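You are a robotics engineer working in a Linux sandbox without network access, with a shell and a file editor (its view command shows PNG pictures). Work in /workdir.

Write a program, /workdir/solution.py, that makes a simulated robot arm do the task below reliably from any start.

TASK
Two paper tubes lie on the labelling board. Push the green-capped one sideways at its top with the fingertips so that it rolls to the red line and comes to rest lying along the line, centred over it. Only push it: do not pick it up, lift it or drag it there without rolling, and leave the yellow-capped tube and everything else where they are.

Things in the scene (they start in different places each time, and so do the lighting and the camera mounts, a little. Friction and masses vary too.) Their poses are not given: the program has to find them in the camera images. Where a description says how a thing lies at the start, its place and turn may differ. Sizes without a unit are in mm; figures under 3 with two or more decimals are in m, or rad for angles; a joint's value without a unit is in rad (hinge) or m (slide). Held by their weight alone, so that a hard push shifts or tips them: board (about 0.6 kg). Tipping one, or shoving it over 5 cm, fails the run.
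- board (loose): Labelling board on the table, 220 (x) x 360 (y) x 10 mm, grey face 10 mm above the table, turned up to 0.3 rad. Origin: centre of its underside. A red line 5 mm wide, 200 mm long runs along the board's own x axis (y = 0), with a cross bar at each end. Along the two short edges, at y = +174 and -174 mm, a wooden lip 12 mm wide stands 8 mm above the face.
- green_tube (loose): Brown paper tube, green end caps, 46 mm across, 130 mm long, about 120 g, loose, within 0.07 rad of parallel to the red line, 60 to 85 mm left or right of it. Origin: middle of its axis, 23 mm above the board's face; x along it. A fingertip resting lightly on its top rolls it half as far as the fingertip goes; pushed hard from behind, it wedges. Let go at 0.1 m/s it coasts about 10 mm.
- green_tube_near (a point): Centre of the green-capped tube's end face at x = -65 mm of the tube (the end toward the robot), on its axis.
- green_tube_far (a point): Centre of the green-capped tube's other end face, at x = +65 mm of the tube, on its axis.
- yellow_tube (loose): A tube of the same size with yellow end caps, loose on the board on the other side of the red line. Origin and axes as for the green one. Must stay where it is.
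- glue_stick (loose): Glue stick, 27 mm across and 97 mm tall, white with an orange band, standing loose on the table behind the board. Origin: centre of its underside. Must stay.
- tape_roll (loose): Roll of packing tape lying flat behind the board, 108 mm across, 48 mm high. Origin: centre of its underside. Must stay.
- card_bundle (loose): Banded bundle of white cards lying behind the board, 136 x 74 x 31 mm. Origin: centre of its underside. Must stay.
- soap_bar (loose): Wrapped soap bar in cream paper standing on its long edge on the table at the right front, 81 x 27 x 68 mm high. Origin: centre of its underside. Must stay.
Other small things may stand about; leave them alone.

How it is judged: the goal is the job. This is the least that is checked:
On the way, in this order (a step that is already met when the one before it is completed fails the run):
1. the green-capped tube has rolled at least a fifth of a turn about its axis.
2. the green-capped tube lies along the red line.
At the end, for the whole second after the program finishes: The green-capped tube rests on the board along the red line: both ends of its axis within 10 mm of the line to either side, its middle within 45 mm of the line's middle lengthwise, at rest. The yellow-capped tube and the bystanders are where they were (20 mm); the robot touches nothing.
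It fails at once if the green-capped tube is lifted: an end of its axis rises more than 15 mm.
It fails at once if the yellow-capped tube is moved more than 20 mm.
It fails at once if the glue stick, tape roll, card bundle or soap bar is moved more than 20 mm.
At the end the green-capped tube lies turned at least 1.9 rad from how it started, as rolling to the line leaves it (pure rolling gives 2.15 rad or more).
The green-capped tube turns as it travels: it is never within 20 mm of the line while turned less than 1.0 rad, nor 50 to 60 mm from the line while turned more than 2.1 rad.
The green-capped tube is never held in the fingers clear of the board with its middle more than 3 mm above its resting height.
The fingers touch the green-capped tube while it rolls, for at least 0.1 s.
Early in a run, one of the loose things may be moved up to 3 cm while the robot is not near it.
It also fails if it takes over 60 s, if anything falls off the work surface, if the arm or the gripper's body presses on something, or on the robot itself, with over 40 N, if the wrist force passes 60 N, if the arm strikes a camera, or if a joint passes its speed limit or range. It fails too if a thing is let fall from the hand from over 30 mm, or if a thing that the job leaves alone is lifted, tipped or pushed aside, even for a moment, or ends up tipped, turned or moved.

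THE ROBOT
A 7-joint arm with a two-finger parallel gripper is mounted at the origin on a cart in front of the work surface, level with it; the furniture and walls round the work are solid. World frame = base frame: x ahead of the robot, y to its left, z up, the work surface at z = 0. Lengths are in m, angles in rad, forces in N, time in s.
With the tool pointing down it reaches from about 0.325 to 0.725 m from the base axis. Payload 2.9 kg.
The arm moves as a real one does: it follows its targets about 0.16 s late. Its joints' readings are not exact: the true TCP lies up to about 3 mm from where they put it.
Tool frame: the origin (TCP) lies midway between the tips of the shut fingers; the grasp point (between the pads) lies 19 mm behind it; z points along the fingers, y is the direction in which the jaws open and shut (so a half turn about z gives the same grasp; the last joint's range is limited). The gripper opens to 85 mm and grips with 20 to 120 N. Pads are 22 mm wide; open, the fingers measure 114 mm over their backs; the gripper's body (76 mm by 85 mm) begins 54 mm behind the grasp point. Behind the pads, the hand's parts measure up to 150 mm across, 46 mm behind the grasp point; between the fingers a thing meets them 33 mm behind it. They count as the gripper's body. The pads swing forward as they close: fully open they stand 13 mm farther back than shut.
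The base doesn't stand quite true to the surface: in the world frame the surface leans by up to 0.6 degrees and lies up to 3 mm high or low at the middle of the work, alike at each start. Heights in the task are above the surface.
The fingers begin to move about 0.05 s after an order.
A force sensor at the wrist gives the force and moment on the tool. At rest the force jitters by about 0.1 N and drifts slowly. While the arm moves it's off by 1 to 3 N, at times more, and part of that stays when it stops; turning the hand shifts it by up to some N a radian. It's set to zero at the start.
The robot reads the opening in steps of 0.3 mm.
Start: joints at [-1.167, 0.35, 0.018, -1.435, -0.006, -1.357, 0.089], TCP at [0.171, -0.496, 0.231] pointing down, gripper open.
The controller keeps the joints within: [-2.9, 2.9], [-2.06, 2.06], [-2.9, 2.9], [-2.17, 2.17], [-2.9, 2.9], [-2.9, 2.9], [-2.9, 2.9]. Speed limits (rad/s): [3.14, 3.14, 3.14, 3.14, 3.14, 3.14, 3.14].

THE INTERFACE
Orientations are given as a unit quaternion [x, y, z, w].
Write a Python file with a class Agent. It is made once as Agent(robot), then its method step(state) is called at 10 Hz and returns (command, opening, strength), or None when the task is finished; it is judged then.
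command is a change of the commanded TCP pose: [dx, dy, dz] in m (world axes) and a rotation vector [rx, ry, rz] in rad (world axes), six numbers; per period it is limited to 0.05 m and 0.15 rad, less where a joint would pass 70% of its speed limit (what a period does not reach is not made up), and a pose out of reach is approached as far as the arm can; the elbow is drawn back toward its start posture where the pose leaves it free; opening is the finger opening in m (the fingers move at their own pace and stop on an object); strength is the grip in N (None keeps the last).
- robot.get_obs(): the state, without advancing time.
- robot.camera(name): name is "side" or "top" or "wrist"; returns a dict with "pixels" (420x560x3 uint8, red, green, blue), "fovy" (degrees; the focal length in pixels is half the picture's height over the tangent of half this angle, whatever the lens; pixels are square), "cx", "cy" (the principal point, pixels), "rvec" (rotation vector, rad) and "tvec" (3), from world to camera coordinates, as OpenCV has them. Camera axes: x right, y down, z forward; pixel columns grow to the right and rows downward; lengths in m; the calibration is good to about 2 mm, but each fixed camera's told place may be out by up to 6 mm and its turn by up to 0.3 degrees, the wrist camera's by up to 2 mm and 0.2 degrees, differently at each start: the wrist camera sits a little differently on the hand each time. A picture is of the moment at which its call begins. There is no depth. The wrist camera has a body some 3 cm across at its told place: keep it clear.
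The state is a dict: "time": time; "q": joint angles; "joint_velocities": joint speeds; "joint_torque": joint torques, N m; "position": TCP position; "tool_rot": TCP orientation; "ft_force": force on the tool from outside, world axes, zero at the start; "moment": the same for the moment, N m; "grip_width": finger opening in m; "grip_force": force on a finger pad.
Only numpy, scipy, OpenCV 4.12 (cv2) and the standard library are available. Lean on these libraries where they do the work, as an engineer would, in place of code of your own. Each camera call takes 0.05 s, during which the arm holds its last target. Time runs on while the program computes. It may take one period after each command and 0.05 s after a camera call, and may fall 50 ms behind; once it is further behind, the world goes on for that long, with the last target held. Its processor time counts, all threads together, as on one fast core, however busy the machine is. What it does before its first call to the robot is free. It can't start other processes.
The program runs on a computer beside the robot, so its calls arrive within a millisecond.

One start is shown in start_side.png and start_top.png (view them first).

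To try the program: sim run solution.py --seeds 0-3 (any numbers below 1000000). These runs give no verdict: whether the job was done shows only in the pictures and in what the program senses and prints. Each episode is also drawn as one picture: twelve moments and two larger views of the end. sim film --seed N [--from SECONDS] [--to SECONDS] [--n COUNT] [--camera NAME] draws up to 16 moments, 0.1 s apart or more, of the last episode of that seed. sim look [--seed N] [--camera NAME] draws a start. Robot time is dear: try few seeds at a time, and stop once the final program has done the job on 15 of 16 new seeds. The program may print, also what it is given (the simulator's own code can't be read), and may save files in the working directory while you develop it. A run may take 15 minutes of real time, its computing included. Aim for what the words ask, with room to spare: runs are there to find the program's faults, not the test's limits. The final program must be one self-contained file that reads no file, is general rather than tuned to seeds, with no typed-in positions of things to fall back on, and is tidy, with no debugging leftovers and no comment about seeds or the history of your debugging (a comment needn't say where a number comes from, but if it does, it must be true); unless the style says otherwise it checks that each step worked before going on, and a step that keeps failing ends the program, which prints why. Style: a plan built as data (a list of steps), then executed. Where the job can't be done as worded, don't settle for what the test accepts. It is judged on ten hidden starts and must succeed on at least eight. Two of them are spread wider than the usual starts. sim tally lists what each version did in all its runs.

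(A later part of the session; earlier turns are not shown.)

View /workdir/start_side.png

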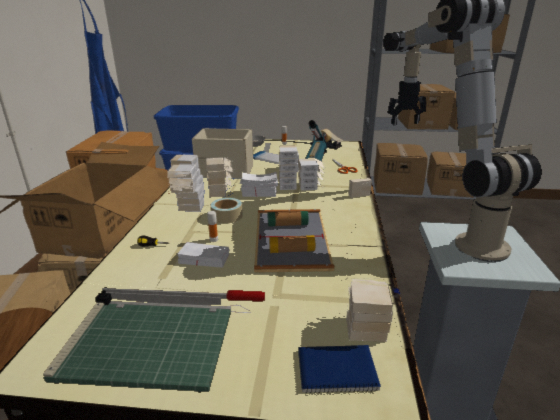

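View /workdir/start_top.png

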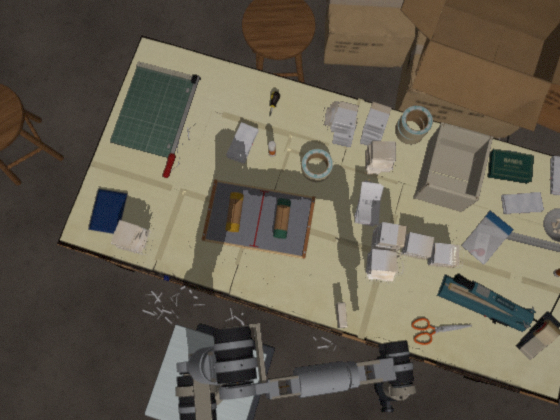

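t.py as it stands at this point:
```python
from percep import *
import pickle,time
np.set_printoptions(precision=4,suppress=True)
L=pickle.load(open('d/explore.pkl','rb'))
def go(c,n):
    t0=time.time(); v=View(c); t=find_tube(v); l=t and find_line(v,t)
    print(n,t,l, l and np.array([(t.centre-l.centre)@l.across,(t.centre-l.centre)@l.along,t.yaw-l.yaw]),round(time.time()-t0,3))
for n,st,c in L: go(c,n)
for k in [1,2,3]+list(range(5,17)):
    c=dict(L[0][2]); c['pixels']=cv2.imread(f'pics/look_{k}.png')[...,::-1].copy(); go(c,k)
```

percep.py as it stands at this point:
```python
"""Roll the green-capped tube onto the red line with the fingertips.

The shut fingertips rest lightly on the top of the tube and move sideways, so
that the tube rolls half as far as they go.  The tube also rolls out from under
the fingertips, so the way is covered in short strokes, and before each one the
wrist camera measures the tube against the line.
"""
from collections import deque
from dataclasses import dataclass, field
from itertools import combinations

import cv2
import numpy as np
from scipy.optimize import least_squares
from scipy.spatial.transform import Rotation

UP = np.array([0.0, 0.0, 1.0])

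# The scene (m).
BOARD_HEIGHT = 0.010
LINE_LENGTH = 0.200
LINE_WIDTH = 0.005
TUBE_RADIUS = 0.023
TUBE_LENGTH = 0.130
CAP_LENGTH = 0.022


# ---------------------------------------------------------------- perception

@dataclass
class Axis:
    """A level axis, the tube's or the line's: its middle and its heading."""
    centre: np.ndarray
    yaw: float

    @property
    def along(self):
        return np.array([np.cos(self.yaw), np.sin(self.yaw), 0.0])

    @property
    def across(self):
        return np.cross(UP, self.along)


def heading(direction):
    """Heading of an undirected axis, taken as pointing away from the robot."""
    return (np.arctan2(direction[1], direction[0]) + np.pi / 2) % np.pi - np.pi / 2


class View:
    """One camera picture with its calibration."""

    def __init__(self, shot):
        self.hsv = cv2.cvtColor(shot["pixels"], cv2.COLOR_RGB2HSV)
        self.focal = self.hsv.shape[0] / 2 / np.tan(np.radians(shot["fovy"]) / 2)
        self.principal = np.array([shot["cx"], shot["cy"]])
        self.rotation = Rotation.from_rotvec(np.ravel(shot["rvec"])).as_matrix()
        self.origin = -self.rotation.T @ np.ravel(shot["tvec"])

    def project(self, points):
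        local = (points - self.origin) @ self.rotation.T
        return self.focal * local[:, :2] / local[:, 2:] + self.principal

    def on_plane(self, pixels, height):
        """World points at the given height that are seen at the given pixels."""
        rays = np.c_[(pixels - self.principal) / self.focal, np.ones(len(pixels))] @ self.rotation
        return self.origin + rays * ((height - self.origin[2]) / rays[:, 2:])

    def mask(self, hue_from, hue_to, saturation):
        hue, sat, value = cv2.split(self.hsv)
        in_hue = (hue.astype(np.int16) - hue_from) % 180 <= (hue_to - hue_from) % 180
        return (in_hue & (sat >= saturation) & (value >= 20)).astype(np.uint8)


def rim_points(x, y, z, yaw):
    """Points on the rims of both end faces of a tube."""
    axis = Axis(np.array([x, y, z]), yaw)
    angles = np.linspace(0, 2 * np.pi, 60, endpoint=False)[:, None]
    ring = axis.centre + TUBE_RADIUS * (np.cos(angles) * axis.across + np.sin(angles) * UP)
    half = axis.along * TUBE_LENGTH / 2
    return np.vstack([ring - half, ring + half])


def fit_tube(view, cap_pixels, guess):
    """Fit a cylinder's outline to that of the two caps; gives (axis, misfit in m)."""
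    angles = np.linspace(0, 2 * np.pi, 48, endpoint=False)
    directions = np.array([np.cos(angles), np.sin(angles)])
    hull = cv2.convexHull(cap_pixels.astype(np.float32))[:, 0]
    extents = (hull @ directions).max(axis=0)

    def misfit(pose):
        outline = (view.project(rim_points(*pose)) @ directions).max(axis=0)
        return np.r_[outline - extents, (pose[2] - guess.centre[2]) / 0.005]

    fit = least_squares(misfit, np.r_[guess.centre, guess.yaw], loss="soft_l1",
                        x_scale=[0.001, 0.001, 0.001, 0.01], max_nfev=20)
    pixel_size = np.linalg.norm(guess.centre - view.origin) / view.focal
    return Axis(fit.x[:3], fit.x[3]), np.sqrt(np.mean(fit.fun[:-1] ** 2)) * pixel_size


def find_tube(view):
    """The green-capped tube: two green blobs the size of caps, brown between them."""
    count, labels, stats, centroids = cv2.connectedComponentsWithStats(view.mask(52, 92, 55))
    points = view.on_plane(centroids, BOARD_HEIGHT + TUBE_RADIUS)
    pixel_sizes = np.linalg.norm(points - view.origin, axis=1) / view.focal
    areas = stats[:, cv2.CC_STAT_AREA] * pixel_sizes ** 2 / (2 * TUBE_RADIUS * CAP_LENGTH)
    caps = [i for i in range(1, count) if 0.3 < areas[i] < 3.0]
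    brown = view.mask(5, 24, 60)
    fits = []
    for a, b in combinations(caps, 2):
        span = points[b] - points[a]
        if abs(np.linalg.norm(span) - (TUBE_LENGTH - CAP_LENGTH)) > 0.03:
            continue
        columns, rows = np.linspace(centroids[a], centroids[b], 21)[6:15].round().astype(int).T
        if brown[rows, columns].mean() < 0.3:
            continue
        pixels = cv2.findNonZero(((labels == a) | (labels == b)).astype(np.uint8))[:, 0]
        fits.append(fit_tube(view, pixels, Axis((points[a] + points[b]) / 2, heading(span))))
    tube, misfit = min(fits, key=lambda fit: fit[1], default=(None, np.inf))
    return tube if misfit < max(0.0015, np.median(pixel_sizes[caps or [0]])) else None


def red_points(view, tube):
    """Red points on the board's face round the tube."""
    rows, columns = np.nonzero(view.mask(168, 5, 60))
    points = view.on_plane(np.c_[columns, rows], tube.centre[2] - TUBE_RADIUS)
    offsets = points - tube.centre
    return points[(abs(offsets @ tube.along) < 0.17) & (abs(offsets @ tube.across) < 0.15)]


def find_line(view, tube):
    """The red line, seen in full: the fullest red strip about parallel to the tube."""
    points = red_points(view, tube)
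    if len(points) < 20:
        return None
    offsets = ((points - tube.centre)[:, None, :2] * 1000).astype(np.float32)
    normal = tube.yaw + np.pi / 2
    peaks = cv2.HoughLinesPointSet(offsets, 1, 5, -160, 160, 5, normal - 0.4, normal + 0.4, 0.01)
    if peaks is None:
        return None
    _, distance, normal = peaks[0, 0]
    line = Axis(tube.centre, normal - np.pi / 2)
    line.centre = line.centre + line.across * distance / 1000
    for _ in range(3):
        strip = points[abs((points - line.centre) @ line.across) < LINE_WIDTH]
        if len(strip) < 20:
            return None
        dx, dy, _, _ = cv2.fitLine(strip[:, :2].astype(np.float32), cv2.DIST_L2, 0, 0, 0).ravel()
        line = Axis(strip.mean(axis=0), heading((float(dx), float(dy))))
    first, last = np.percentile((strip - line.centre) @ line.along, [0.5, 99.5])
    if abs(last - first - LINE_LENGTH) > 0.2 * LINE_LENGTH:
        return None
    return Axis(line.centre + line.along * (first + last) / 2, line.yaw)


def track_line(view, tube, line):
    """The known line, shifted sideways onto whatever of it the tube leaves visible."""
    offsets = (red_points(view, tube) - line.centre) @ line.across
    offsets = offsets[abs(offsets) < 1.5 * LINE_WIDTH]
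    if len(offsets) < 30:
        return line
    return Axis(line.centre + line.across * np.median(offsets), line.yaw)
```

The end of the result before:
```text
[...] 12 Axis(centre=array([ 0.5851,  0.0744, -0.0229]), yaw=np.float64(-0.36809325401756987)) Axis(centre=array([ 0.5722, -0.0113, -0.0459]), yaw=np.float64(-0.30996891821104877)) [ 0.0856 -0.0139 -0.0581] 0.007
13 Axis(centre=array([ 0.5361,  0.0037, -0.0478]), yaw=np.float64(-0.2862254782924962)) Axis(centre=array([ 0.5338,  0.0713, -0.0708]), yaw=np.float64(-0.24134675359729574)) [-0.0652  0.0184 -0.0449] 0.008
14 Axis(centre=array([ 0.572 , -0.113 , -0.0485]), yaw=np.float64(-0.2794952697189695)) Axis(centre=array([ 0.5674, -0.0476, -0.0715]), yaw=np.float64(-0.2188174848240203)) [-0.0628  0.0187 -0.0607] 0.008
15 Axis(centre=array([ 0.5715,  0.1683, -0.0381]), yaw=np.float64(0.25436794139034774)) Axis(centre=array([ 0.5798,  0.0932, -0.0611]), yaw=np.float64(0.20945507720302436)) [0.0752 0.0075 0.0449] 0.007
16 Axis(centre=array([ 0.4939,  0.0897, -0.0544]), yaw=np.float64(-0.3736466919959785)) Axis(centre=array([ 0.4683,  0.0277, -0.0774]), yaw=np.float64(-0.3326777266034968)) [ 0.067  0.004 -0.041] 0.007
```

```bash
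cd /workdir; python3 - <<'E'
s=open('percep.py').read()
a=s.index('    def misfit(pose):'); b=s.index('def find_tube')
s=s[:a]+'''    def misfit(unknowns):
        *pose, blur = unknowns  # blurred edges make the caps look a pixel or so smaller
        outline = (view.project(rim_points(*pose)) @ directions).max(axis=0)
        return np.r_[outline - blur - extents, (pose[2] - guess.centre[2]) / HEIGHT_DOUBT]

    fit = least_squares(misfit, np.r_[guess.centre, guess.yaw, 0.5],
                        x_scale=[0.001, 0.001, 0.001, 0.01, 1.0], max_nfev=20)
    print('   blur',fit.x[4],np.sqrt(np.mean(fit.fun[:-1] ** 2)))
    return Axis(fit.x[:3], fit.x[3]), np.sqrt(np.mean(fit.fun[:-1] ** 2))


'''+s[b:]
s=s.replace("misfit in m)","misfit in pixels)").replace("misfit < max(0.0015, np.median(pixel_sizes[caps or [0]]))","misfit < MAX_MISFIT")
s=s.replace("CAP_LENGTH = 0.022\n","""CAP_LENGTH = 0.022

# Perception.
HEIGHT_DOUBT = 0.005    # m off the nominal height that weigh like a pixel of misfit
MAX_MISFIT = 1.5        # pixels; beyond this the caps are partly hidden, or not caps
""")
open('percep.py','w').write(s)
E
python3 t.py
```

```text
   blur 0.8687455249955663 0.22811706389044809
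top Axis(centre=array([0.6104, 0.0282, 0.0329]), yaw=np.float64(0.25996557689687416)) Axis(centre=array([0.5869, 0.1086, 0.0099]), yaw=np.float64(0.27447909869073994)) [-0.0838  0.0008 -0.0145] 0.008
   blur 0.8962600944019065 0.2302766369507802
side Axis(centre=array([0.614 , 0.0204, 0.0329]), yaw=np.float64(0.23358808548206955)) Axis(centre=array([0.5897, 0.1032, 0.0099]), yaw=np.float64(0.22516773666254575)) [-0.0862  0.0052  0.0084] 0.006
wrist None None None 0.001
   blur 0.7066605208586874 0.2248084011736126
wrist Axis(centre=array([0.6189, 0.0215, 0.0314]), yaw=np.float64(0.2523206224211942)) None None 0.005
top None None None 0.002
   blur -0.11820012683306998 1.3594806251933642
   blur 0.9470676260852461 0.19046058359683582
side Axis(centre=array([0.614 , 0.0209, 0.0334]), yaw=np.float64(0.2227047401488883)) Axis(centre=array([0.5897, 0.1039, 0.0104]), yaw=np.float64(0.22349868106645898)) [-0.0863  0.0053 -0.0008] 0.009
   blur 0.637066110252941 0.21137870427569258
wrist Axis(centre=array([0.6187, 0.02  , 0.031 ]), yaw=np.float64(0.2510259970484894)) None None 0.005
   blur 0.4238040155229003 4.230659383560714
wrist None None None 0.004
   blur 7.278728722679067 7.594488487423798
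wrist None None None 0.005
   blur 0.9575944416106257 0.17928787054083914
side Axis(centre=array([0.614 , 0.0207, 0.0333]), yaw=np.float64(0.22267542707467688)) Axis(centre=array([0.5912, 0.0983, 0.0103]), yaw=np.float64(0.29879359430339236)) [-0.0808 -0.001  -0.0761] 0.005
   blur 0.8687455249955663 0.22811706389044809
1 Axis(centre=array([0.6104, 0.0282, 0.0329]), yaw=np.float64(0.25996557689687416)) Axis(centre=array([0.5869, 0.1086, 0.0099]), yaw=np.float64(0.27447909869073994)) [-0.0838  0.0008 -0.0145] 0.005
   blur 1.3701819981301544 0.328770108746572
2 Axis(centre=array([ 0.5587, -0.0564,  0.0327]), yaw=np.float64(-0.29798657708019743)) Axis(centre=array([0.5833, 0.0068, 0.0097]), yaw=np.float64(-0.25275493186169595)) [-0.0674 -0.008  -0.0452] 0.007
   blur 1.1888513418885043 0.22533038351222076
3 Axis(centre=array([ 0.599 , -0.1932,  0.0328]), yaw=np.float64(-0.04284625197905567)) Axis(centre=array([ 0.5889, -0.1115,  0.0098]), yaw=np.float64(0.0010069688684912759)) [-0.0817  0.01   -0.0439] 0.006
   blur 1.2188353336629394 0.363758790525373
5 Axis(centre=array([ 0.5206, -0.1157,  0.0331]), yaw=np.float64(-0.2558793102776192)) Axis(centre=array([ 0.5214, -0.0425,  0.0101]), yaw=np.float64(-0.22694082478039546)) [-0.0714  0.0157 -0.0289] 0.006
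   blur 1.53886864207136 0.340450906184857
6 Axis(centre=array([0.4914, 0.0473, 0.0326]), yaw=np.float64(-0.19578216480068206)) Axis(centre=array([ 0.4992, -0.0224,  0.0096]), yaw=np.float64(-0.12702801282081277)) [ 0.0682 -0.0166 -0.0688] 0.006
   blur 1.9382671162289205 0.38914377482361934
7 Axis(centre=array([0.5438, 0.074 , 0.0329]), yaw=np.float64(-0.174886543574641)) Axis(centre=array([0.5123, 0.0031, 0.0099]), yaw=np.float64(-0.15180911259318863)) [ 0.0749  0.0204 -0.0231] 0.006
   blur 1.1109541961661729 0.2897901800119765
8 Axis(centre=array([ 0.5659, -0.0649,  0.0331]), yaw=np.float64(-0.06733057208610084)) Axis(centre=array([0.5613, 0.0105, 0.0101]), yaw=np.float64(-0.11059099980819731)) [-0.0744  0.0128  0.0433] 0.005
   blur 1.3637518520837912 0.26800287793413285
9 Axis(centre=array([0.4693, 0.1971, 0.0329]), yaw=np.float64(0.20692232352512546)) Axis(centre=array([0.4693, 0.1274, 0.0099]), yaw=np.float64(0.22053623386766663)) [ 0.068   0.0152 -0.0136] 0.006
   blur 1.4866767580511482 0.24865529262705402
10 Axis(centre=array([ 0.5906, -0.0341,  0.0332]), yaw=np.float64(0.15666601729658644)) Axis(centre=array([ 0.589 , -0.1155,  0.0102]), yaw=np.float64(0.09113258529235035)) [0.0809 0.0091 0.0655] 0.005
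   blur 1.8410607853998433 0.3474694215521987
11 Axis(centre=array([ 0.4616, -0.1688,  0.033 ]), yaw=np.float64(-0.11051041973070636)) Axis(centre=array([ 0.4737, -0.1096,  0.01  ]), yaw=np.float64(-0.16214050018147996)) [-0.0604 -0.0023  0.0516] 0.005
   blur 1.099972341876889 0.2716093257952884
12 Axis(centre=array([0.5736, 0.0671, 0.0327]), yaw=np.float64(-0.3651367925581456)) Axis(centre=array([ 0.5612, -0.0161,  0.0097]), yaw=np.float64(-0.30996894659308327)) [ 0.0831 -0.0135 -0.0552] 0.005
   blur 1.3703745388425628 0.3291496979806552
13 Axis(centre=array([ 0.5216, -0.0039,  0.0328]), yaw=np.float64(-0.29291218928430635)) Axis(centre=array([0.5196, 0.0611, 0.0098]), yaw=np.float64(-0.24134684041297794)) [-0.0626  0.0175 -0.0516] 0.006
   blur 1.3645797672206166 0.2931974499392824
14 Axis(centre=array([ 0.5559, -0.1158,  0.0328]), yaw=np.float64(-0.2763491157707673)) Axis(centre=array([ 0.5517, -0.053 ,  0.0098]), yaw=np.float64(-0.21881742824779504)) [-0.0603  0.0178 -0.0575] 0.005
   blur 1.3173439774311397 0.21139289778410483
15 Axis(centre=array([0.5573, 0.1555, 0.0332]), yaw=np.float64(0.2426450346500295)) Axis(centre=array([0.5655, 0.0832, 0.0102]), yaw=np.float64(0.21164108839147566)) [0.0724 0.0072 0.031 ] 0.006
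   blur 1.580499335329397 0.43628588080216885
16 Axis(centre=array([0.4798, 0.0777, 0.0333]), yaw=np.float64(-0.3639905631318354)) Axis(centre=array([0.456 , 0.0184, 0.0103]), yaw=np.float64(-0.33068269643963033)) [ 0.0638  0.0032 -0.0333] 0.006
```

```bash
cd /workdir; sed -i "/print('   blur'/d" percep.py; cat > exp2_body.py <<'E'

import pickle
np.set_printoptions(precision=4,suppress=True,linewidth=200)
class Agent:
    def __init__(s,robot):
        s.robot=robot; s.g=s.run(); s.log=[]; s.op=0.0; s.tr=[]; s.tag=''
    def step(s,st):
        s.st=st
        c=next(s.g,None)
        s.tr.append((st['time'],s.tag,s.p.copy(),st['position'],st['ft_force'],st['moment']))
        if c is None: pickle.dump((s.log,s.tr),open('d/e2.pkl','wb')); return None
        return c,s.op,20
    def view(s,n):
        c=s.robot.camera(n); s.log.append((n,s.st,c)); return View(c)
    def shift(s,d,r=np.zeros(3)):
        s.p=s.p+d; s.R=Rotation.from_rotvec(r)*s.R; return np.r_[d,r]
    def glide(s,p,Rt=None,v=0.25,turn=None):
        d=p-s.p; r=(Rt*s.R.inv()).as_rotvec() if Rt is not None else np.zeros(3)
        n=int(np.ceil(max(np.linalg.norm(d)/v,np.linalg.norm(r)/1.2,0.15)*15))
        for w in np.diff(0.5-0.5*np.cos(np.linspace(0,np.pi,n+1))): yield s.shift(d*w,r*w)
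    def hold(s,n):
        for i in range(n): yield np.zeros(6)
    def sync(s):
        s.p=s.st['position'].copy(); s.R=Rotation.from_quat(s.st['tool_rot'])
    def rot(s,ax,side):
        x=-side*ax.across; return Rotation.from_matrix(np.c_[x,np.cross(-UP,x),-UP])
    def rep(s,t,l):
        print(round(s.st['time'],2),'off',np.array([(t.centre-l.centre)@l.across*1e3,(t.centre-l.centre)@l.along*1e3,t.yaw-l.yaw,t.centre[2]*1e3]))
    def run(s):
        s.sync()
        v=s.view('top'); t=find_tube(v); l=find_line(v,t); s.rep(t,l)
        side=np.sign((t.centre-l.centre)@l.across)
        yield from s.glide(s.p+UP*0.05)
        p=t.centre+side*t.across*0.01; p[2]=s.p[2]
        yield from s.glide(p,s.rot(t,side),0.35)
        p[2]=0.11
        yield from s.glide(p); yield from s.hold(5); s.sync()
        v=s.view('wrist'); t=find_tube(v); l=find_line(v,t); s.rep(t,l)
        for k in range(4):
            off=(t.centre-l.centre)@l.across; d=np.clip(-off,-0.018,0.018)
            s.tag='hover'
            yield from s.glide(t.centre-t.across*d/2+UP*(TUBE_RADIUS+0.007),s.rot(t,side),0.15); yield from s.hold(5)
            v=s.view('wrist'); t=find_tube(v); l=track_line(v,t,l); s.rep(t,l)
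            f0=s.st['ft_force'].copy(); s.tag='down'
            for i in range(40):
                if s.st['ft_force'][2]-f0[2]>1.5: break
                yield s.shift(-UP*0.0004)
            s.tag='hold'; yield from s.hold(6)
            s.tag='roll'; yield from s.glide(s.p+t.across*2*d,None,0.04)
            s.tag='hold'; yield from s.hold(4)
            s.tag='up'; yield from s.glide(s.p+UP*0.008,None,0.04); yield from s.hold(2)
            t=Axis(t.centre+t.across*d,t.yaw)
        yield from s.glide(t.centre+side*t.across*0.01+UP*(TUBE_RADIUS+0.02),s.rot(t,side),0.15)
        for k in range(3):
            yield from s.hold(8)
            v=s.view('wrist'); t=find_tube(v); l=track_line(v,t,l); s.rep(t,l)
E
cat percep.py exp2_body.py > exp2.py; sim run exp2.py --seeds 1
cat > plot.py <<'E'
import pickle,numpy as np,cv2
np.set_printoptions(precision=2,suppress=True,linewidth=200)
L,T=pickle.load(open('d/e2.pkl','rb'))
for t,tag,p,q,f,m in T:
    if tag and t<16: print(round(t,2),tag,p*1e3,(q-p)*1e3,f)
i=[l[2]['pixels'][...,::-1] for l in L if l[0]=='wrist'][:6]
cv2.imwrite('m.png',np.vstack([np.hstack(i[:3]),np.hstack(i[3:])]))
E
python3 plot.py
```

View /workdir/m.png

```text
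seed 1: ran (35.45 s)
  peaks (forces smoothed over 0.04 s; joint_speed as a share of its limit): {'wrist_N': 23.46, 'joint_speed': 0.19}
  printed:
    0.0 off [-83.8125   0.8091  -0.0145  32.8606]
    5.95 off [-84.1361   1.6448  -0.0185  31.1792]
    7.1 off [-84.5159   1.8211  -0.018   30.1152]
    13.45 off [-64.923    4.207   -0.0201  30.627 ]
    19.6 off [-43.3516   4.2302  -0.0214  30.3825]
    25.95 off [-24.397    4.1386  -0.0237  30.3557]
    32.4 off [-0.5322  4.3102 -0.0143 29.5424]
    33.25 off [-0.594   4.2885 -0.0163 29.9697]
    34.1 off [-0.7174  4.2654 -0.0168 30.1782]
seed 1 drawn, picture: /workdir/pics/film_2_1.png
1 run
5.95 hover [608.33  16.18 108.81] [-0.69  0.38  3.42] [-0.6   0.9  -0.13]
6.1 hover [610.22  15.13  99.47] [-3.35  2.25 11.59] [-0.41  0.83  0.35]
6.2 hover [612.79  13.7   86.7 ] [-5.03  3.68 21.93] [-0.69  1.11  0.6 ]
6.3 hover [615.37  12.26  73.94] [-5.33  4.5  28.55] [-0.29  0.77  0.  ]
6.4 hover [617.26  11.21  64.6 ] [-3.93  4.47 28.4 ] [-0.34  1.33  0.6 ]
6.5 hover [617.95  10.83  61.18] [-1.19  3.53 21.02] [ 0.13  0.2  -0.39]
6.6 hover [617.95  10.83  61.18] [ 1.24  2.42 11.45] [ 0.07  0.64 -0.58]
6.7 hover [617.95  10.83  61.18] [1.59 2.5  4.96] [-0.8  -0.1  -0.06]
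6.8 hover [617.95  10.83  61.18] [1.82 3.92 2.33] [-0.24  0.7  -0.52]
6.9 hover [617.95  10.83  61.18] [1.58 5.22 1.26] [-0.14  0.83 -0.14]
7.0 hover [617.95  10.83  61.18] [0.95 5.08 0.66] [0.02 0.83 0.09]
7.1 down [617.95  10.83  60.78] [0.32 4.14 0.57] [-0.21  0.76  0.07]
7.25 down [617.95  10.83  60.38] [-0.42  2.1   0.4 ] [-0.35  0.56 -0.02]
7.35 down [617.95  10.83  59.98] [-0.9   0.85  0.24] [-0.81  0.42  0.18]
7.45 down [617.95  10.83  59.58] [-0.38 -0.32  0.56] [-0.28  0.68  0.26]
7.55 down [617.95  10.83  59.18] [ 0.22 -1.11  1.04] [-0.52  0.29  0.12]
7.65 down [617.95  10.83  58.78] [0.56 0.1  1.29] [-0.23  0.56  0.07]
7.75 down [617.95  10.83  58.38] [0.72 0.71 1.4 ] [-0.16  0.4   0.34]
7.85 down [617.95  10.83  57.98] [0.85 1.03 1.51] [-0.25  0.79  0.17]
7.95 down [617.95  10.83  57.58] [0.92 1.18 1.56] [0.02 0.55 0.21]
8.05 down [617.95  10.83  57.18] [0.95 1.29 1.59] [-0.15  0.7   0.15]
8.15 down [617.95  10.83  56.78] [0.99 1.28 1.6 ] [-0.02  0.56  0.34]
8.25 down [617.95  10.83  56.38] [0.99 1.28 1.6 ] [-0.2   0.64  0.18]
8.35 down [617.95  10.83  55.98] [1.   1.27 1.64] [-0.19  0.55  0.24]
8.45 down [617.95  10.83  55.58] [1.   1.24 1.62] [-0.06  0.67  0.1 ]
8.55 down [617.95  10.83  55.18] [0.99 1.23 1.6 ] [-0.23  0.73  0.3 ]
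8.65 down [617.95  10.83  54.78] [1.02 1.25 1.62] [-0.31  0.67  0.18]
8.75 down [617.95  10.83  54.38] [1.02 1.23 1.65] [-0.17  0.65  0.25]
8.85 down [617.95  10.83  53.98] [1.01 1.23 1.63] [-0.24  0.65  0.24]
8.95 down [617.95  10.83  53.58] [1.02 1.18 1.65] [-0.37  0.7   0.16]
9.05 down [617.95  10.83  53.18] [1.02 1.23 1.63] [-0.2   0.67  0.09]
9.15 down [617.95  10.83  52.78] [1.01 1.2  1.63] [-0.17  0.6   0.3 ]
9.25 down [617.95  10.83  52.38] [1.05 1.26 1.64] [-0.08  0.71  0.25]
9.35 down [617.95  10.83  51.98] [1.02 1.22 1.64] [-0.33  0.63  0.21]
9.45 down [617.95  10.83  51.58] [1.04 1.22 1.64] [-0.32  0.69  0.2 ]
9.55 down [617.95  10.83  51.18] [1.02 1.24 1.63] [-0.12  0.81  0.21]
9.65 down [617.95  10.83  50.78] [1.03 1.11 1.83] [-0.33  0.61  1.57]
9.75 hold [617.95  10.83  50.78] [1.09 1.01 1.8 ] [-0.37  0.66  3.34]
9.85 hold [617.95  10.83  50.78] [1.1  0.94 1.72] [-0.54  0.63  4.86]
9.95 hold [617.95  10.83  50.78] [1.12 0.89 1.71] [-0.8   0.53  6.09]
10.05 hold [617.95  10.83  50.78] [1.14 0.79 1.67] [-0.74  0.58  6.31]
10.15 hold [617.95  10.83  50.78] [1.16 0.8  1.69] [-0.75  0.51  6.27]
10.25 hold [617.95  10.83  50.78] [1.13 0.78 1.67] [-0.78  0.41  6.28]
10.35 roll [617.84  11.27  50.78] [1.25 0.33 1.66] [-0.9   0.39  6.36]
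10.45 roll [617.52  12.56  50.78] [ 1.61 -0.95  1.71] [-0.68  0.46  6.34]
10.55 roll [617.01  14.64  50.78] [ 2.   -2.82  1.69] [-0.46  0.33  6.01]
10.65 roll [616.33  17.41  50.78] [ 2.5  -4.68  1.72] [-1.07  0.22  6.28]
10.75 roll [615.52  20.72  50.78] [ 3.03 -6.6   1.73] [-2.56 -0.13  6.85]
10.85 roll [614.61  24.42  50.78] [ 3.75 -8.08  1.76] [-2.83  0.19  6.87]
10.95 roll [613.66  28.31  50.78] [ 4.86 -8.81  1.71] [-2.42  0.19  6.69]
11.05 roll [612.7   32.2   50.78] [ 5.63 -9.24  1.64] [-3.14  0.01  9.32]
11.15 roll [611.8   35.89  50.78] [ 5.72 -9.89  1.53] [-3.97 -0.49 14.74]
11.25 roll [610.98  39.21  50.78] [  6.04 -11.27   1.5 ] [-3.77 -0.48 15.58]
11.35 roll [610.3   41.98  50.78] [  6.16 -11.99   1.49] [-3.12 -0.06 14.79]
11.45 roll [609.79  44.06  50.78] [  5.78 -10.65   1.48] [-3.53 -0.54 14.93]
11.55 roll [609.48  45.35  50.78] [ 5.3  -8.91  1.42] [-3.72 -0.39 15.33]
11.65 roll [609.37  45.79  50.78] [ 4.8  -7.01  1.39] [-3.85 -0.51 14.9 ]
11.75 hold [609.37  45.79  50.78] [ 4.33 -5.22  1.36] [-3.86 -0.18 14.82]
11.85 hold [609.37  45.79  50.78] [ 4.08 -4.19  1.33] [-4.16 -0.33 15.01]
11.95 hold [609.37  45.79  50.78] [ 3.98 -3.82  1.34] [-3.98 -0.35 14.7 ]
12.05 hold [609.37  45.79  50.78] [ 3.94 -3.7   1.34] [-3.79 -0.33 14.39]
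12.15 up [609.37  45.79  52.78] [ 3.92 -3.61 -0.67] [-3.64 -0.22 14.06]
12.25 up [609.37  45.79  56.78] [ 3.88 -3.44 -4.64] [-3.49 -0.11 14.13]
12.35 up [609.37  45.79  58.78] [ 3.53 -2.1  -6.62] [-3.01 -0.88 10.68]
12.45 up [609.37  45.79  58.78] [ 2.74  1.31 -6.44] [-0.5   0.23  2.73]
12.55 up [609.37  45.79  58.78] [ 1.87  3.1  -5.46] [-0.06  0.83  0.38]
12.65 hover [610.53  41.28  59.11] [ 0.29  8.09 -3.43] [-0.24  0.99  0.53]
12.75 hover [612.84  32.24  59.78] [-2.16 16.93 -2.47] [-0.55  0.68  0.45]
12.85 hover [614.    27.73  60.12] [-3.89 20.27 -2.29] [-0.    0.95  0.22]
12.95 hover [614.    27.73  60.12] [-2.81 13.98 -1.12] [0.05 0.85 0.75]
13.05 hover [614.    27.73  60.12] [-0.35  4.27  0.76] [-0.42  1.03  0.47]
13.15 hover [614.    27.73  60.12] [ 0.6  -4.65  1.98] [-0.36 -0.64  0.52]
13.25 hover [614.    27.73  60.12] [ 0.77 -2.05  2.11] [0.39 1.6  0.53]
13.35 hover [614.    27.73  60.12] [1.4  2.46 2.39] [0.37 0.59 0.09]
13.45 down [614.    27.73  59.72] [1.43 3.24 2.8 ] [-0.14 -0.21  0.34]
13.6 down [614.    27.73  59.32] [ 1.62 -0.57  3.2 ] [-0.28  0.38  0.01]
13.7 down [614.    27.73  58.92] [ 1.57 -1.7   2.91] [-0.2   0.13 -0.39]
13.8 down [614.    27.73  58.52] [1.28 0.06 2.43] [-0.01  0.78 -0.31]
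13.9 down [614.    27.73  58.12] [1.   0.96 2.16] [-0.02  0.99 -0.21]
14.0 down [614.    27.73  57.72] [0.82 0.98 2.1 ] [-0.09  0.75 -0.14]
14.1 down [614.    27.73  57.32] [0.94 0.98 2.09] [-0.19  0.89 -0.02]
14.2 down [614.    27.73  56.92] [1.34 0.82 2.19] [-0.03  0.83  0.06]
14.3 down [614.    27.73  56.52] [1.67 0.78 2.29] [-0.17  0.77 -0.03]
14.4 down [614.    27.73  56.12] [1.83 0.8  2.31] [-0.34  0.65  0.  ]
14.5 down [614.    27.73  55.72] [2.02 1.04 2.41] [-0.44  0.97 -0.33]
14.6 down [614.    27.73  55.32] [2.23 1.25 2.53] [-0.18  0.86 -0.17]
14.7 down [614.    27.73  54.92] [2.39 1.33 2.62] [-0.06  0.82 -0.06]
14.8 down [614.    27.73  54.52] [1.88 1.33 2.22] [-0.19  0.73 -0.14]
14.9 down [614.    27.73  54.12] [1.55 1.2  1.99] [-0.22  0.82 -0.05]
15.0 down [614.    27.73  53.72] [1.33 1.15 1.83] [-0.13  0.6   0.11]
15.1 down [614.    27.73  53.32] [1.23 1.13 1.78] [-0.17 -0.07  0.22]
15.2 down [614.    27.73  52.92] [1.1  1.32 1.68] [-0.23  0.48 -0.07]
15.3 down [614.    27.73  52.52] [1.06 1.25 1.69] [-0.4   0.72 -0.15]
15.4 down [614.    27.73  52.12] [1.04 1.23 1.66] [-0.06  0.61  0.03]
15.5 down [614.    27.73  51.72] [1.04 1.21 1.68] [-0.07  0.5  -0.07]
15.6 down [614.    27.73  51.32] [1.05 1.19 1.67] [-0.25  0.44 -0.11]
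15.7 down [614.    27.73  50.92] [1.06 1.11 1.67] [-0.29  0.34 -0.2 ]
15.8 down [614.    27.73  50.52] [1.06 0.99 1.89] [-0.42  0.46  1.42]
15.9 hold [614.    27.73  50.52] [1.13 0.87 1.84] [-0.49  0.37  3.03]
```

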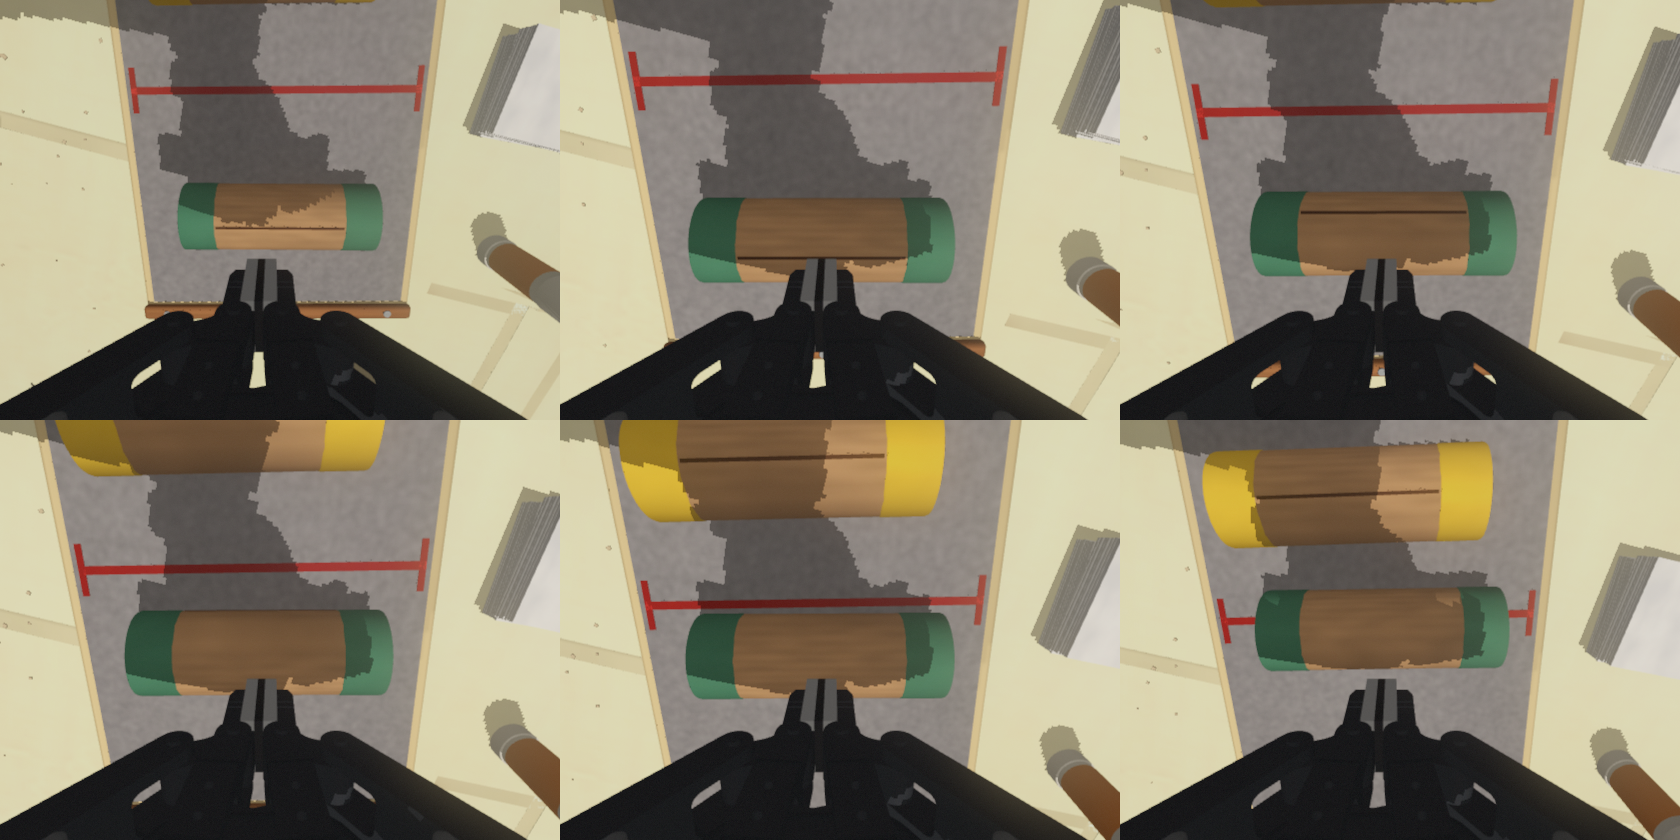

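```bash
cd /workdir; python3 - <<'E'
import pickle,numpy as np,cv2
np.set_printoptions(precision=2,suppress=True,linewidth=200)
L,T=pickle.load(open('d/e2.pkl','rb'))
for t,tag,p,q,f,m in T:
    if tag not in('down','') and t>15.8: print(round(t,2),tag,p*1e3,(q-p)*1e3,f,m)
print(L[2][1])
E
```

```text
15.9 hold [614.    27.73  50.52] [1.13 0.87 1.84] [-0.49  0.37  3.03] [-0.02  0.03  0.01]
16.0 hold [614.    27.73  50.52] [1.18 0.72 1.74] [-0.73  0.09  4.8 ] [-0.03  0.07  0.  ]
16.1 hold [614.    27.73  50.52] [1.17 0.71 1.7 ] [-1.06 -0.02  6.1 ] [-0.05  0.13  0.02]
16.2 hold [614.    27.73  50.52] [1.19 0.64 1.69] [-1.22 -0.01  6.09] [-0.04  0.12  0.01]
16.3 hold [614.    27.73  50.52] [1.21 0.6  1.63] [-1.07  0.09  6.14] [-0.06  0.14  0.  ]
16.4 hold [614.    27.73  50.52] [1.23 0.53 1.68] [-0.94 -0.07  6.17] [-0.07  0.12  0.02]
16.5 roll [613.89  28.17  50.52] [1.33 0.07 1.65] [-0.97 -0.03  6.22] [-0.04  0.1   0.01]
16.6 roll [613.58  29.46  50.52] [ 1.65 -1.22  1.68] [-0.97 -0.09  6.12] [-0.06  0.1   0.  ]
16.7 roll [613.07  31.54  50.52] [ 2.11 -2.96  1.69] [-1.37 -0.16  6.49] [-0.08  0.17  0.01]
16.8 roll [612.4   34.31  50.52] [ 2.62 -4.98  1.68] [-0.99 -0.3   8.05] [-0.08  0.14  0.01]
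16.9 roll [611.59  37.63  50.52] [ 3.06 -6.91  1.64] [-1.29 -0.49 11.48] [-0.12  0.24  0.02]
17.0 roll [610.69  41.33  50.52] [ 3.61 -9.18  1.64] [-2.5  -0.38 15.13] [-0.11  0.42  0.01]
17.1 roll [609.75  45.22  50.52] [  4.36 -12.39   1.62] [-2.3  -0.51 17.72] [-0.15  0.41  0.01]
17.2 roll [608.8   49.11  50.52] [  5.05 -15.51   1.61] [-1.45 -0.12 19.65] [-0.12  0.25 -0.01]
17.3 roll [607.9   52.81  50.52] [  5.27 -16.74   1.64] [-1.82 -0.62 21.34] [-0.13  0.34 -0.  ]
17.4 roll [607.1   56.12  50.52] [  4.98 -15.77   1.67] [-2.46 -0.26 21.4 ] [-0.05  0.46 -0.01]
17.5 roll [606.42  58.89  50.52] [  4.66 -14.63   1.63] [-2.62  0.06 21.55] [-0.13  0.5  -0.  ]
17.6 roll [605.92  60.98  50.52] [  4.24 -13.17   1.58] [-3.11  0.06 21.96] [-0.18  0.54 -0.02]
17.7 roll [605.6   62.27  50.52] [  3.72 -11.41   1.54] [-3.12  0.42 21.47] [-0.22  0.58 -0.02]
17.8 roll [605.49  62.71  50.52] [ 3.26 -9.56  1.52] [-3.34  0.26 21.69] [-0.23  0.55 -0.01]
17.9 hold [605.49  62.71  50.52] [ 2.86 -8.04  1.5 ] [-3.07  0.29 21.68] [-0.26  0.54 -0.02]
18.0 hold [605.49  62.71  50.52] [ 2.65 -7.16  1.49] [-3.39  0.12 21.73] [-0.27  0.55 -0.01]
18.1 hold [605.49  62.71  50.52] [ 2.55 -6.88  1.48] [-3.23  0.04 21.6 ] [-0.26  0.56 -0.02]
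18.2 hold [605.49  62.71  50.52] [ 2.52 -6.84  1.46] [-3.26 -0.02 21.59] [-0.26  0.56 -0.01]
18.3 up [605.49  62.71  52.52] [ 2.55 -6.79 -0.52] [-3.24  0.01 21.38] [-0.26  0.55 -0.01]
18.4 up [605.49  62.71  56.52] [ 2.49 -6.65 -4.52] [-2.94 -0.08 21.24] [-0.26  0.51 -0.02]
18.5 up [605.49  62.71  58.52] [ 2.33 -6.15 -6.42] [-2.57  0.02 15.16] [-0.19  0.39  0.  ]
18.6 up [605.49  62.71  58.52] [ 1.57 -3.34 -6.28] [-1.06 -0.33  8.87] [-0.15  0.13 -0.01]
18.7 up [605.49  62.71  58.52] [-0.04  2.68 -6.23] [-0.2   1.75  5.15] [ 0.1  -0.01  0.  ]
18.8 hover [606.95  58.85  59.04] [-2.37  9.6  -6.68] [0.05 0.98 0.3 ] [ 0.03 -0.02 -0.01]
18.9 hover [609.86  51.13  60.1 ] [-5.58 15.55 -6.59] [-0.03 -0.03  0.42] [-0.01 -0.01 -0.01]
19.0 hover [611.32  47.27  60.63] [-6.91 16.4  -5.63] [-0.63  0.8  -0.42] [0.02 0.03 0.01]
19.1 hover [611.32  47.27  60.63] [-3.76 10.4  -2.93] [-0.16  0.76 -0.15] [-0.01 -0.01 -0.  ]
19.2 hover [611.32  47.27  60.63] [-0.91  2.58 -0.7 ] [-0.3   0.5   0.23] [ 0.02 -0.    0.01]
19.3 hover [611.32  47.27  60.63] [ 0.45 -4.92  0.51] [-0.   -0.71 -0.54] [-0.08  0.02  0.01]
19.4 hover [611.32  47.27  60.63] [ 0.6  -1.68  0.61] [-0.06  2.95 -0.73] [0.25 0.02 0.01]
19.5 hover [611.32  47.27  60.63] [0.95 3.2  0.89] [-0.09  0.69  0.26] [ 0.01 -0.    0.  ]
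22.25 hold [611.32  47.27  50.23] [1.12 0.95 1.72] [-0.17  0.59  2.71] [-0.02  0.04  0.  ]
22.35 hold [611.32  47.27  50.23] [1.2  0.59 1.63] [-0.25  0.09  4.19] [-0.05  0.03  0.  ]
22.45 hold [611.32  47.27  50.23] [1.18 0.63 1.55] [-0.23  0.06  5.15] [-0.06  0.03 -0.  ]
22.55 hold [611.32  47.27  50.23] [1.18 0.66 1.49] [-0.27  0.02  5.83] [-0.08  0.02  0.01]
22.65 hold [611.32  47.27  50.23] [1.19 0.64 1.51] [-0.31 -0.02  5.8 ] [-0.07  0.02  0.  ]
22.75 hold [611.32  47.27  50.23] [1.23 0.62 1.53] [-0.26  0.01  5.91] [-0.09  0.01  0.01]
22.85 roll [611.21  47.7   50.23] [1.29 0.2  1.51] [-0.21 -0.09  5.82] [-0.08  0.03 -0.  ]
22.95 roll [610.9   49.    50.23] [ 1.59 -1.07  1.51] [-0.17  0.02  6.03] [-0.1   0.02  0.01]
23.05 roll [610.4   51.08  50.23] [ 2.03 -2.88  1.53] [-0.32  0.05  6.09] [-0.08  0.    0.  ]
23.15 roll [609.73  53.85  50.23] [ 2.47 -4.81  1.51] [-0.48 -0.36  8.11] [-0.11  0.02 -0.01]
23.25 roll [608.92  57.17  50.23] [ 2.97 -6.91  1.54] [-0.61 -0.67 11.16] [-0.16  0.11  0.01]
23.35 roll [608.03  60.87  50.23] [  3.83 -10.23   1.57] [-1.4  -0.7  12.18] [-0.16  0.2   0.02]
23.45 roll [607.09  64.76  50.23] [  4.39 -12.69   1.6 ] [-1.16 -0.66 15.67] [-0.22  0.23  0.  ]
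23.55 roll [606.15  68.65  50.23] [  5.08 -15.95   1.64] [-0.24 -0.5  17.13] [-0.18  0.05 -0.  ]
23.65 roll [605.25  72.35  50.23] [  5.34 -17.     1.68] [-2.53 -1.19 22.61] [-0.27  0.37 -0.  ]
23.75 roll [604.45  75.67  50.23] [  5.05 -16.23   1.81] [-2.78 -0.71 22.95] [-0.16  0.51  0.  ]
23.85 roll [603.78  78.44  50.23] [  4.67 -14.96   1.86] [-2.42 -0.26 22.9 ] [-0.06  0.47 -0.01]
23.95 roll [603.28  80.52  50.23] [  4.23 -13.47   1.82] [-3.11  0.41 22.98] [-0.13  0.6  -0.02]
24.05 roll [602.97  81.82  50.23] [  3.73 -11.71   1.76] [-3.51  0.04 22.93] [-0.17  0.6  -0.01]
24.15 roll [602.86  82.26  50.23] [ 3.23 -9.74  1.74] [-3.75 -0.03 23.28] [-0.21  0.62 -0.02]
24.25 hold [602.86  82.26  50.23] [ 2.81 -7.96  1.73] [-3.55 -0.11 23.48] [-0.2   0.64 -0.  ]
24.35 hold [602.86  82.26  50.23] [ 2.54 -7.04  1.71] [-3.76 -0.36 23.37] [-0.25  0.64 -0.02]
24.45 hold [602.86  82.26  50.23] [ 2.45 -6.62  1.69] [-3.82 -0.08 23.28] [-0.25  0.65 -0.03]
24.55 hold [602.86  82.26  50.23] [ 2.44 -6.48  1.73] [-3.72 -0.07 23.09] [-0.24  0.66 -0.01]
24.65 up [602.86  82.26  52.23] [ 2.4  -6.44 -0.3 ] [-3.86  0.02 23.16] [-0.26  0.66 -0.01]
24.75 up [602.86  82.26  56.23] [ 2.4  -6.38 -4.28] [-3.57  0.03 22.33] [-0.25  0.64 -0.02]
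24.85 up [602.86  82.26  58.23] [ 2.34 -6.2  -6.14] [-2.52 -0.11 16.06] [-0.18  0.46 -0.02]
24.95 up [602.86  82.26  58.23] [ 1.67 -3.87 -6.05] [-0.56 -0.05  9.01] [-0.14  0.12 -0.01]
25.05 up [602.86  82.26  58.23] [ 0.06  2.01 -6.  ] [-0.97  2.86  6.33] [0.17 0.07 0.02]
25.15 hover [603.6   78.73  58.77] [-1.49  8.51 -6.48] [0.29 0.7  3.09] [-0.02 -0.04  0.01]
25.25 hover [605.09  71.67  59.84] [-3.27 14.15 -6.8 ] [-0.23  1.05  0.05] [0.04 0.   0.01]
25.35 hover [605.83  68.15  60.38] [-4.05 14.91 -5.67] [-0.24  0.9  -0.06] [0.03 0.02 0.01]
25.45 hover [605.83  68.15  60.38] [-2.85  9.81 -3.66] [-0.2   0.27 -0.08] [-0.   -0.    0.01]
25.55 hover [605.83  68.15  60.38] [-0.63  3.02 -1.52] [ 0.14  0.33 -0.55] [-0.   -0.   -0.01]
25.65 hover [605.83  68.15  60.38] [ 0.71 -3.89 -0.42] [ 0.05 -0.24 -0.23] [-0.07 -0.03  0.02]
25.75 hover [605.83  68.15  60.38] [ 0.87 -1.87  0.05] [-0.22  2.72 -0.47] [0.15 0.01 0.01]
25.85 hover [605.83  68.15  60.38] [0.74 1.54 0.23] [0.27 0.55 0.14] [-0.03  0.    0.01]
28.4 hold [605.83  68.15  50.78] [0.98 1.65 1.53] [-0.03  0.44  2.19] [0.02 0.05 0.01]
28.5 hold [605.83  68.15  50.78] [0.98 1.69 1.49] [-0.06  0.38  3.82] [0.02 0.04 0.  ]
28.6 hold [605.83  68.15  50.78] [1.   1.6  1.44] [-0.04  0.12  4.88] [-0.    0.06 -0.01]
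28.7 hold [605.83  68.15  50.78] [1.1  1.15 1.39] [-0.11  0.13  5.41] [-0.04  0.04  0.  ]
28.8 hold [605.83  68.15  50.78] [1.08 1.13 1.36] [-0.21  0.26  5.65] [-0.02  0.03 -0.  ]
28.9 hold [605.83  68.15  50.78] [1.09 1.15 1.39] [-0.09  0.36  5.62] [-0.03  0.05  0.01]
29.0 roll [605.73  68.59  50.78] [1.21 0.69 1.39] [-0.08  0.27  5.69] [-0.02  0.03  0.02]
29.1 roll [605.42  69.88  50.78] [ 1.51 -0.59  1.38] [-0.16  0.3   5.56] [-0.02  0.02  0.01]
29.2 roll [604.92  71.97  50.78] [ 1.95 -2.51  1.38] [-0.12  0.09  5.75] [-0.05  0.04  0.01]
29.3 roll [604.25  74.74  50.78] [ 2.41 -4.36  1.38] [-0.67  0.02  7.08] [-0.04  0.08  0.01]
29.4 roll [603.46  78.06  50.78] [ 2.79 -6.11  1.36] [-1.22  0.19  9.88] [-0.05  0.18 -0.01]
29.5 roll [602.58  81.76  50.78] [ 3.17 -7.65  1.33] [-1.8   0.11 13.02] [-0.06  0.32 -0.  ]
29.6 roll [601.64  85.65  50.78] [ 3.44 -8.95  1.3 ] [-2.23 -0.28 16.69] [-0.07  0.51  0.  ]
29.7 roll [600.71  89.55  50.78] [  3.68 -10.11   1.25] [-3.78 -0.16 19.55] [-0.13  0.74  0.01]
29.8 roll [599.83  93.25  50.78] [  4.08 -12.05   1.23] [-3.6 -0.8 20.8] [-0.17  0.66 -0.01]
29.9 roll [599.03  96.57  50.78] [  4.07 -12.36   1.2 ] [-3.35 -0.31 22.49] [-0.16  0.64 -0.01]
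30.0 roll [598.37  99.34  50.78] [  4.07 -12.57   1.17] [-3.24 -0.14 22.08] [-0.18  0.62 -0.02]
30.1 roll [597.87 101.43  50.78] [  3.87 -12.14   1.14] [-3.55 -0.08 21.87] [-0.21  0.58 -0.01]
30.2 roll [597.56 102.72  50.78] [  3.41 -10.52   1.1 ] [-3.58  0.03 21.61] [-0.24  0.6  -0.01]
30.3 roll [597.46 103.16  50.78] [ 2.9  -8.57  1.08] [-3.46  0.11 21.95] [-0.28  0.61 -0.01]
30.4 hold [597.46 103.16  50.78] [ 2.46 -6.81  1.07] [-3.48  0.27 21.81] [-0.29  0.64 -0.02]
30.5 hold [597.46 103.16  50.78] [ 2.21 -5.94  1.06] [-3.45  0.13 21.96] [-0.31  0.65 -0.03]
30.6 hold [597.46 103.16  50.78] [ 2.1  -5.5   1.06] [-3.47  0.15 21.93] [-0.3   0.65 -0.03]
30.7 hold [597.46 103.16  50.78] [ 2.08 -5.45  1.05] [-3.45  0.21 21.72] [-0.32  0.64 -0.03]
30.8 up [597.46 103.16  52.78] [ 2.08 -5.46 -0.96] [-3.39  0.11 21.66] [-0.29  0.61 -0.02]
30.9 up [597.46 103.16  56.78] [ 2.08 -5.45 -4.94] [-3.34  0.02 21.39] [-0.3   0.62 -0.03]
31.0 up [597.46 103.16  58.78] [ 1.97 -5.13 -6.85] [-2.35 -0.08 14.72] [-0.23  0.44 -0.01]
31.1 up [597.46 103.16  58.78] [ 1.1 -1.9 -6.7] [-0.15 -0.16  8.55] [-0.15  0.1  -0.  ]
31.2 up [597.46 103.16  58.78] [-0.3   3.14 -6.67] [ 0.37 -0.64  3.71] [-0.13 -0.08 -0.01]
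31.3 up [598.38  98.75  62.43] [-2.53 10.39 -9.93] [-0.86  2.37 -0.2 ] [0.15 0.05 0.01]
31.4 up [600.22  89.92  69.71] [ -4.38  16.24 -15.19] [-0.29  0.66  0.33] [0.02 0.01 0.01]
31.5 up [601.14  85.51  73.36] [ -5.13  17.06 -15.21] [-0.62  0.77 -0.02] [ 0.01  0.02 -0.  ]
31.6 up [601.14  85.51  73.36] [-2.57 11.47 -8.41] [-0.17  0.87 -0.19] [ 0.   -0.01  0.02]
31.7 up [601.14  85.51  73.36] [-0.08  3.38 -3.05] [-0.69  0.4   0.52] [ 0.01 -0.   -0.  ]
31.8 up [601.14  85.51  73.36] [ 1.27 -4.62 -0.66] [-0.02 -0.99  0.37] [-0.11 -0.02  0.01]
31.9 up [601.14  85.51  73.36] [ 0.95 -2.32  0.02] [-0.31  2.01 -0.11] [0.14 0.03 0.01]
32.0 up [601.14  85.51  73.36] [0.91 1.91 0.19] [-0.06  0.51  0.17] [-0.   -0.    0.01]
32.1 up [601.14  85.51  73.36] [0.47 3.36 0.15] [-0.32  0.98 -0.21] [0.04 0.01 0.01]
32.2 up [601.14  85.51  73.36] [0.75 1.57 0.25] [-0.34  0.4  -0.01] [0.01 0.   0.01]
32.3 up [601.14  85.51  73.36] [ 1.13 -0.39  0.51] [-0.17  0.59  0.27] [ 0.02 -0.01 -0.01]
32.4 up [601.14  85.51  73.36] [ 1.2  -2.1   0.58] [-0.29 -0.04 -0.13] [-0.04  0.01  0.01]
32.55 up [601.14  85.51  73.36] [ 1.11 -0.04  0.8 ] [-0.49  0.74  0.23] [ 0.02 -0.    0.01]
32.65 up [601.14  85.51  73.36] [1.05 0.28 0.78] [-0.34  0.51  0.15] [0.01 0.02 0.  ]
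32.75 up [601.14  85.51  73.36] [1.05 0.46 0.79] [-0.5   0.48  0.31] [0.02 0.   0.  ]
32.85 up [601.14  85.51  73.36] [1.06 0.43 0.82] [-0.42  0.52  0.33] [0.01 0.   0.01]
32.95 up [601.14  85.51  73.36] [1.03 0.58 0.78] [-0.5   0.64  0.51] [ 0.01 -0.01  0.01]
33.05 up [601.14  85.51  73.36] [0.99 0.91 0.79] [-0.4   0.48  0.46] [0.02 0.   0.  ]
33.15 up [601.14  85.51  73.36] [0.94 1.1  0.79] [-0.51  0.5   0.35] [ 0.01 -0.    0.02]
33.25 up [601.14  85.51  73.36] [0.95 1.26 0.77] [-0.45  0.46  0.5 ] [0.01 0.01 0.01]
33.4 up [601.14  85.51  73.36] [0.93 1.49 0.76] [-0.55  0.34  0.34] [ 0.01 -0.01  0.02]
33.5 up [601.14  85.51  73.36] [0.92 1.57 0.75] [-0.44  0.47  0.37] [0.01 0.02 0.01]
33.6 up [601.14  85.51  73.36] [0.92 1.56 0.75] [-0.55  0.51  0.28] [0.02 0.   0.01]
33.7 up [601.14  85.51  73.36] [0.93 1.53 0.76] [-0.5   0.58  0.31] [ 0.01 -0.01  0.  ]
33.8 up [601.14  85.51  73.36] [0.93 1.52 0.76] [-0.36  0.41  0.31] [ 0.02 -0.    0.  ]
33.9 up [601.14  85.51  73.36] [0.93 1.54 0.75] [-0.45  0.49  0.29] [0.01 0.   0.01]
34.0 up [601.14  85.51  73.36] [0.93 1.57 0.76] [-0.38  0.45  0.3 ] [0.02 0.01 0.03]
34.1 up [601.14  85.51  73.36] [0.95 1.48 0.78] [-0.62  0.51  0.09] [0.01 0.   0.01]
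{'time': 7.1, 'q': array([-0.02,  0.67,  0.18, -1.39, -0.13, -1.09, -1.63]), 'joint_velocities': array([ 0.02,  0.01, -0.06,  0.  ,  0.03,  0.  , -0.02]), 'joint_torque': array([  2.1 , -22.71,  -3.1 ,  10.76,   0.63,   0.9 ,  -0.11]), 'position': array([0.62, 0.01, 0.06]), 'tool_rot': array([ 0.61,  0.79,  0.  , -0.  ]), 'ft_force': array([-0.21,  0.76,  0.07]), 'moment': array([0.02, 0.  , 0.  ]), 'grip_force': 0.0, 'grip_width': 0.0}
```

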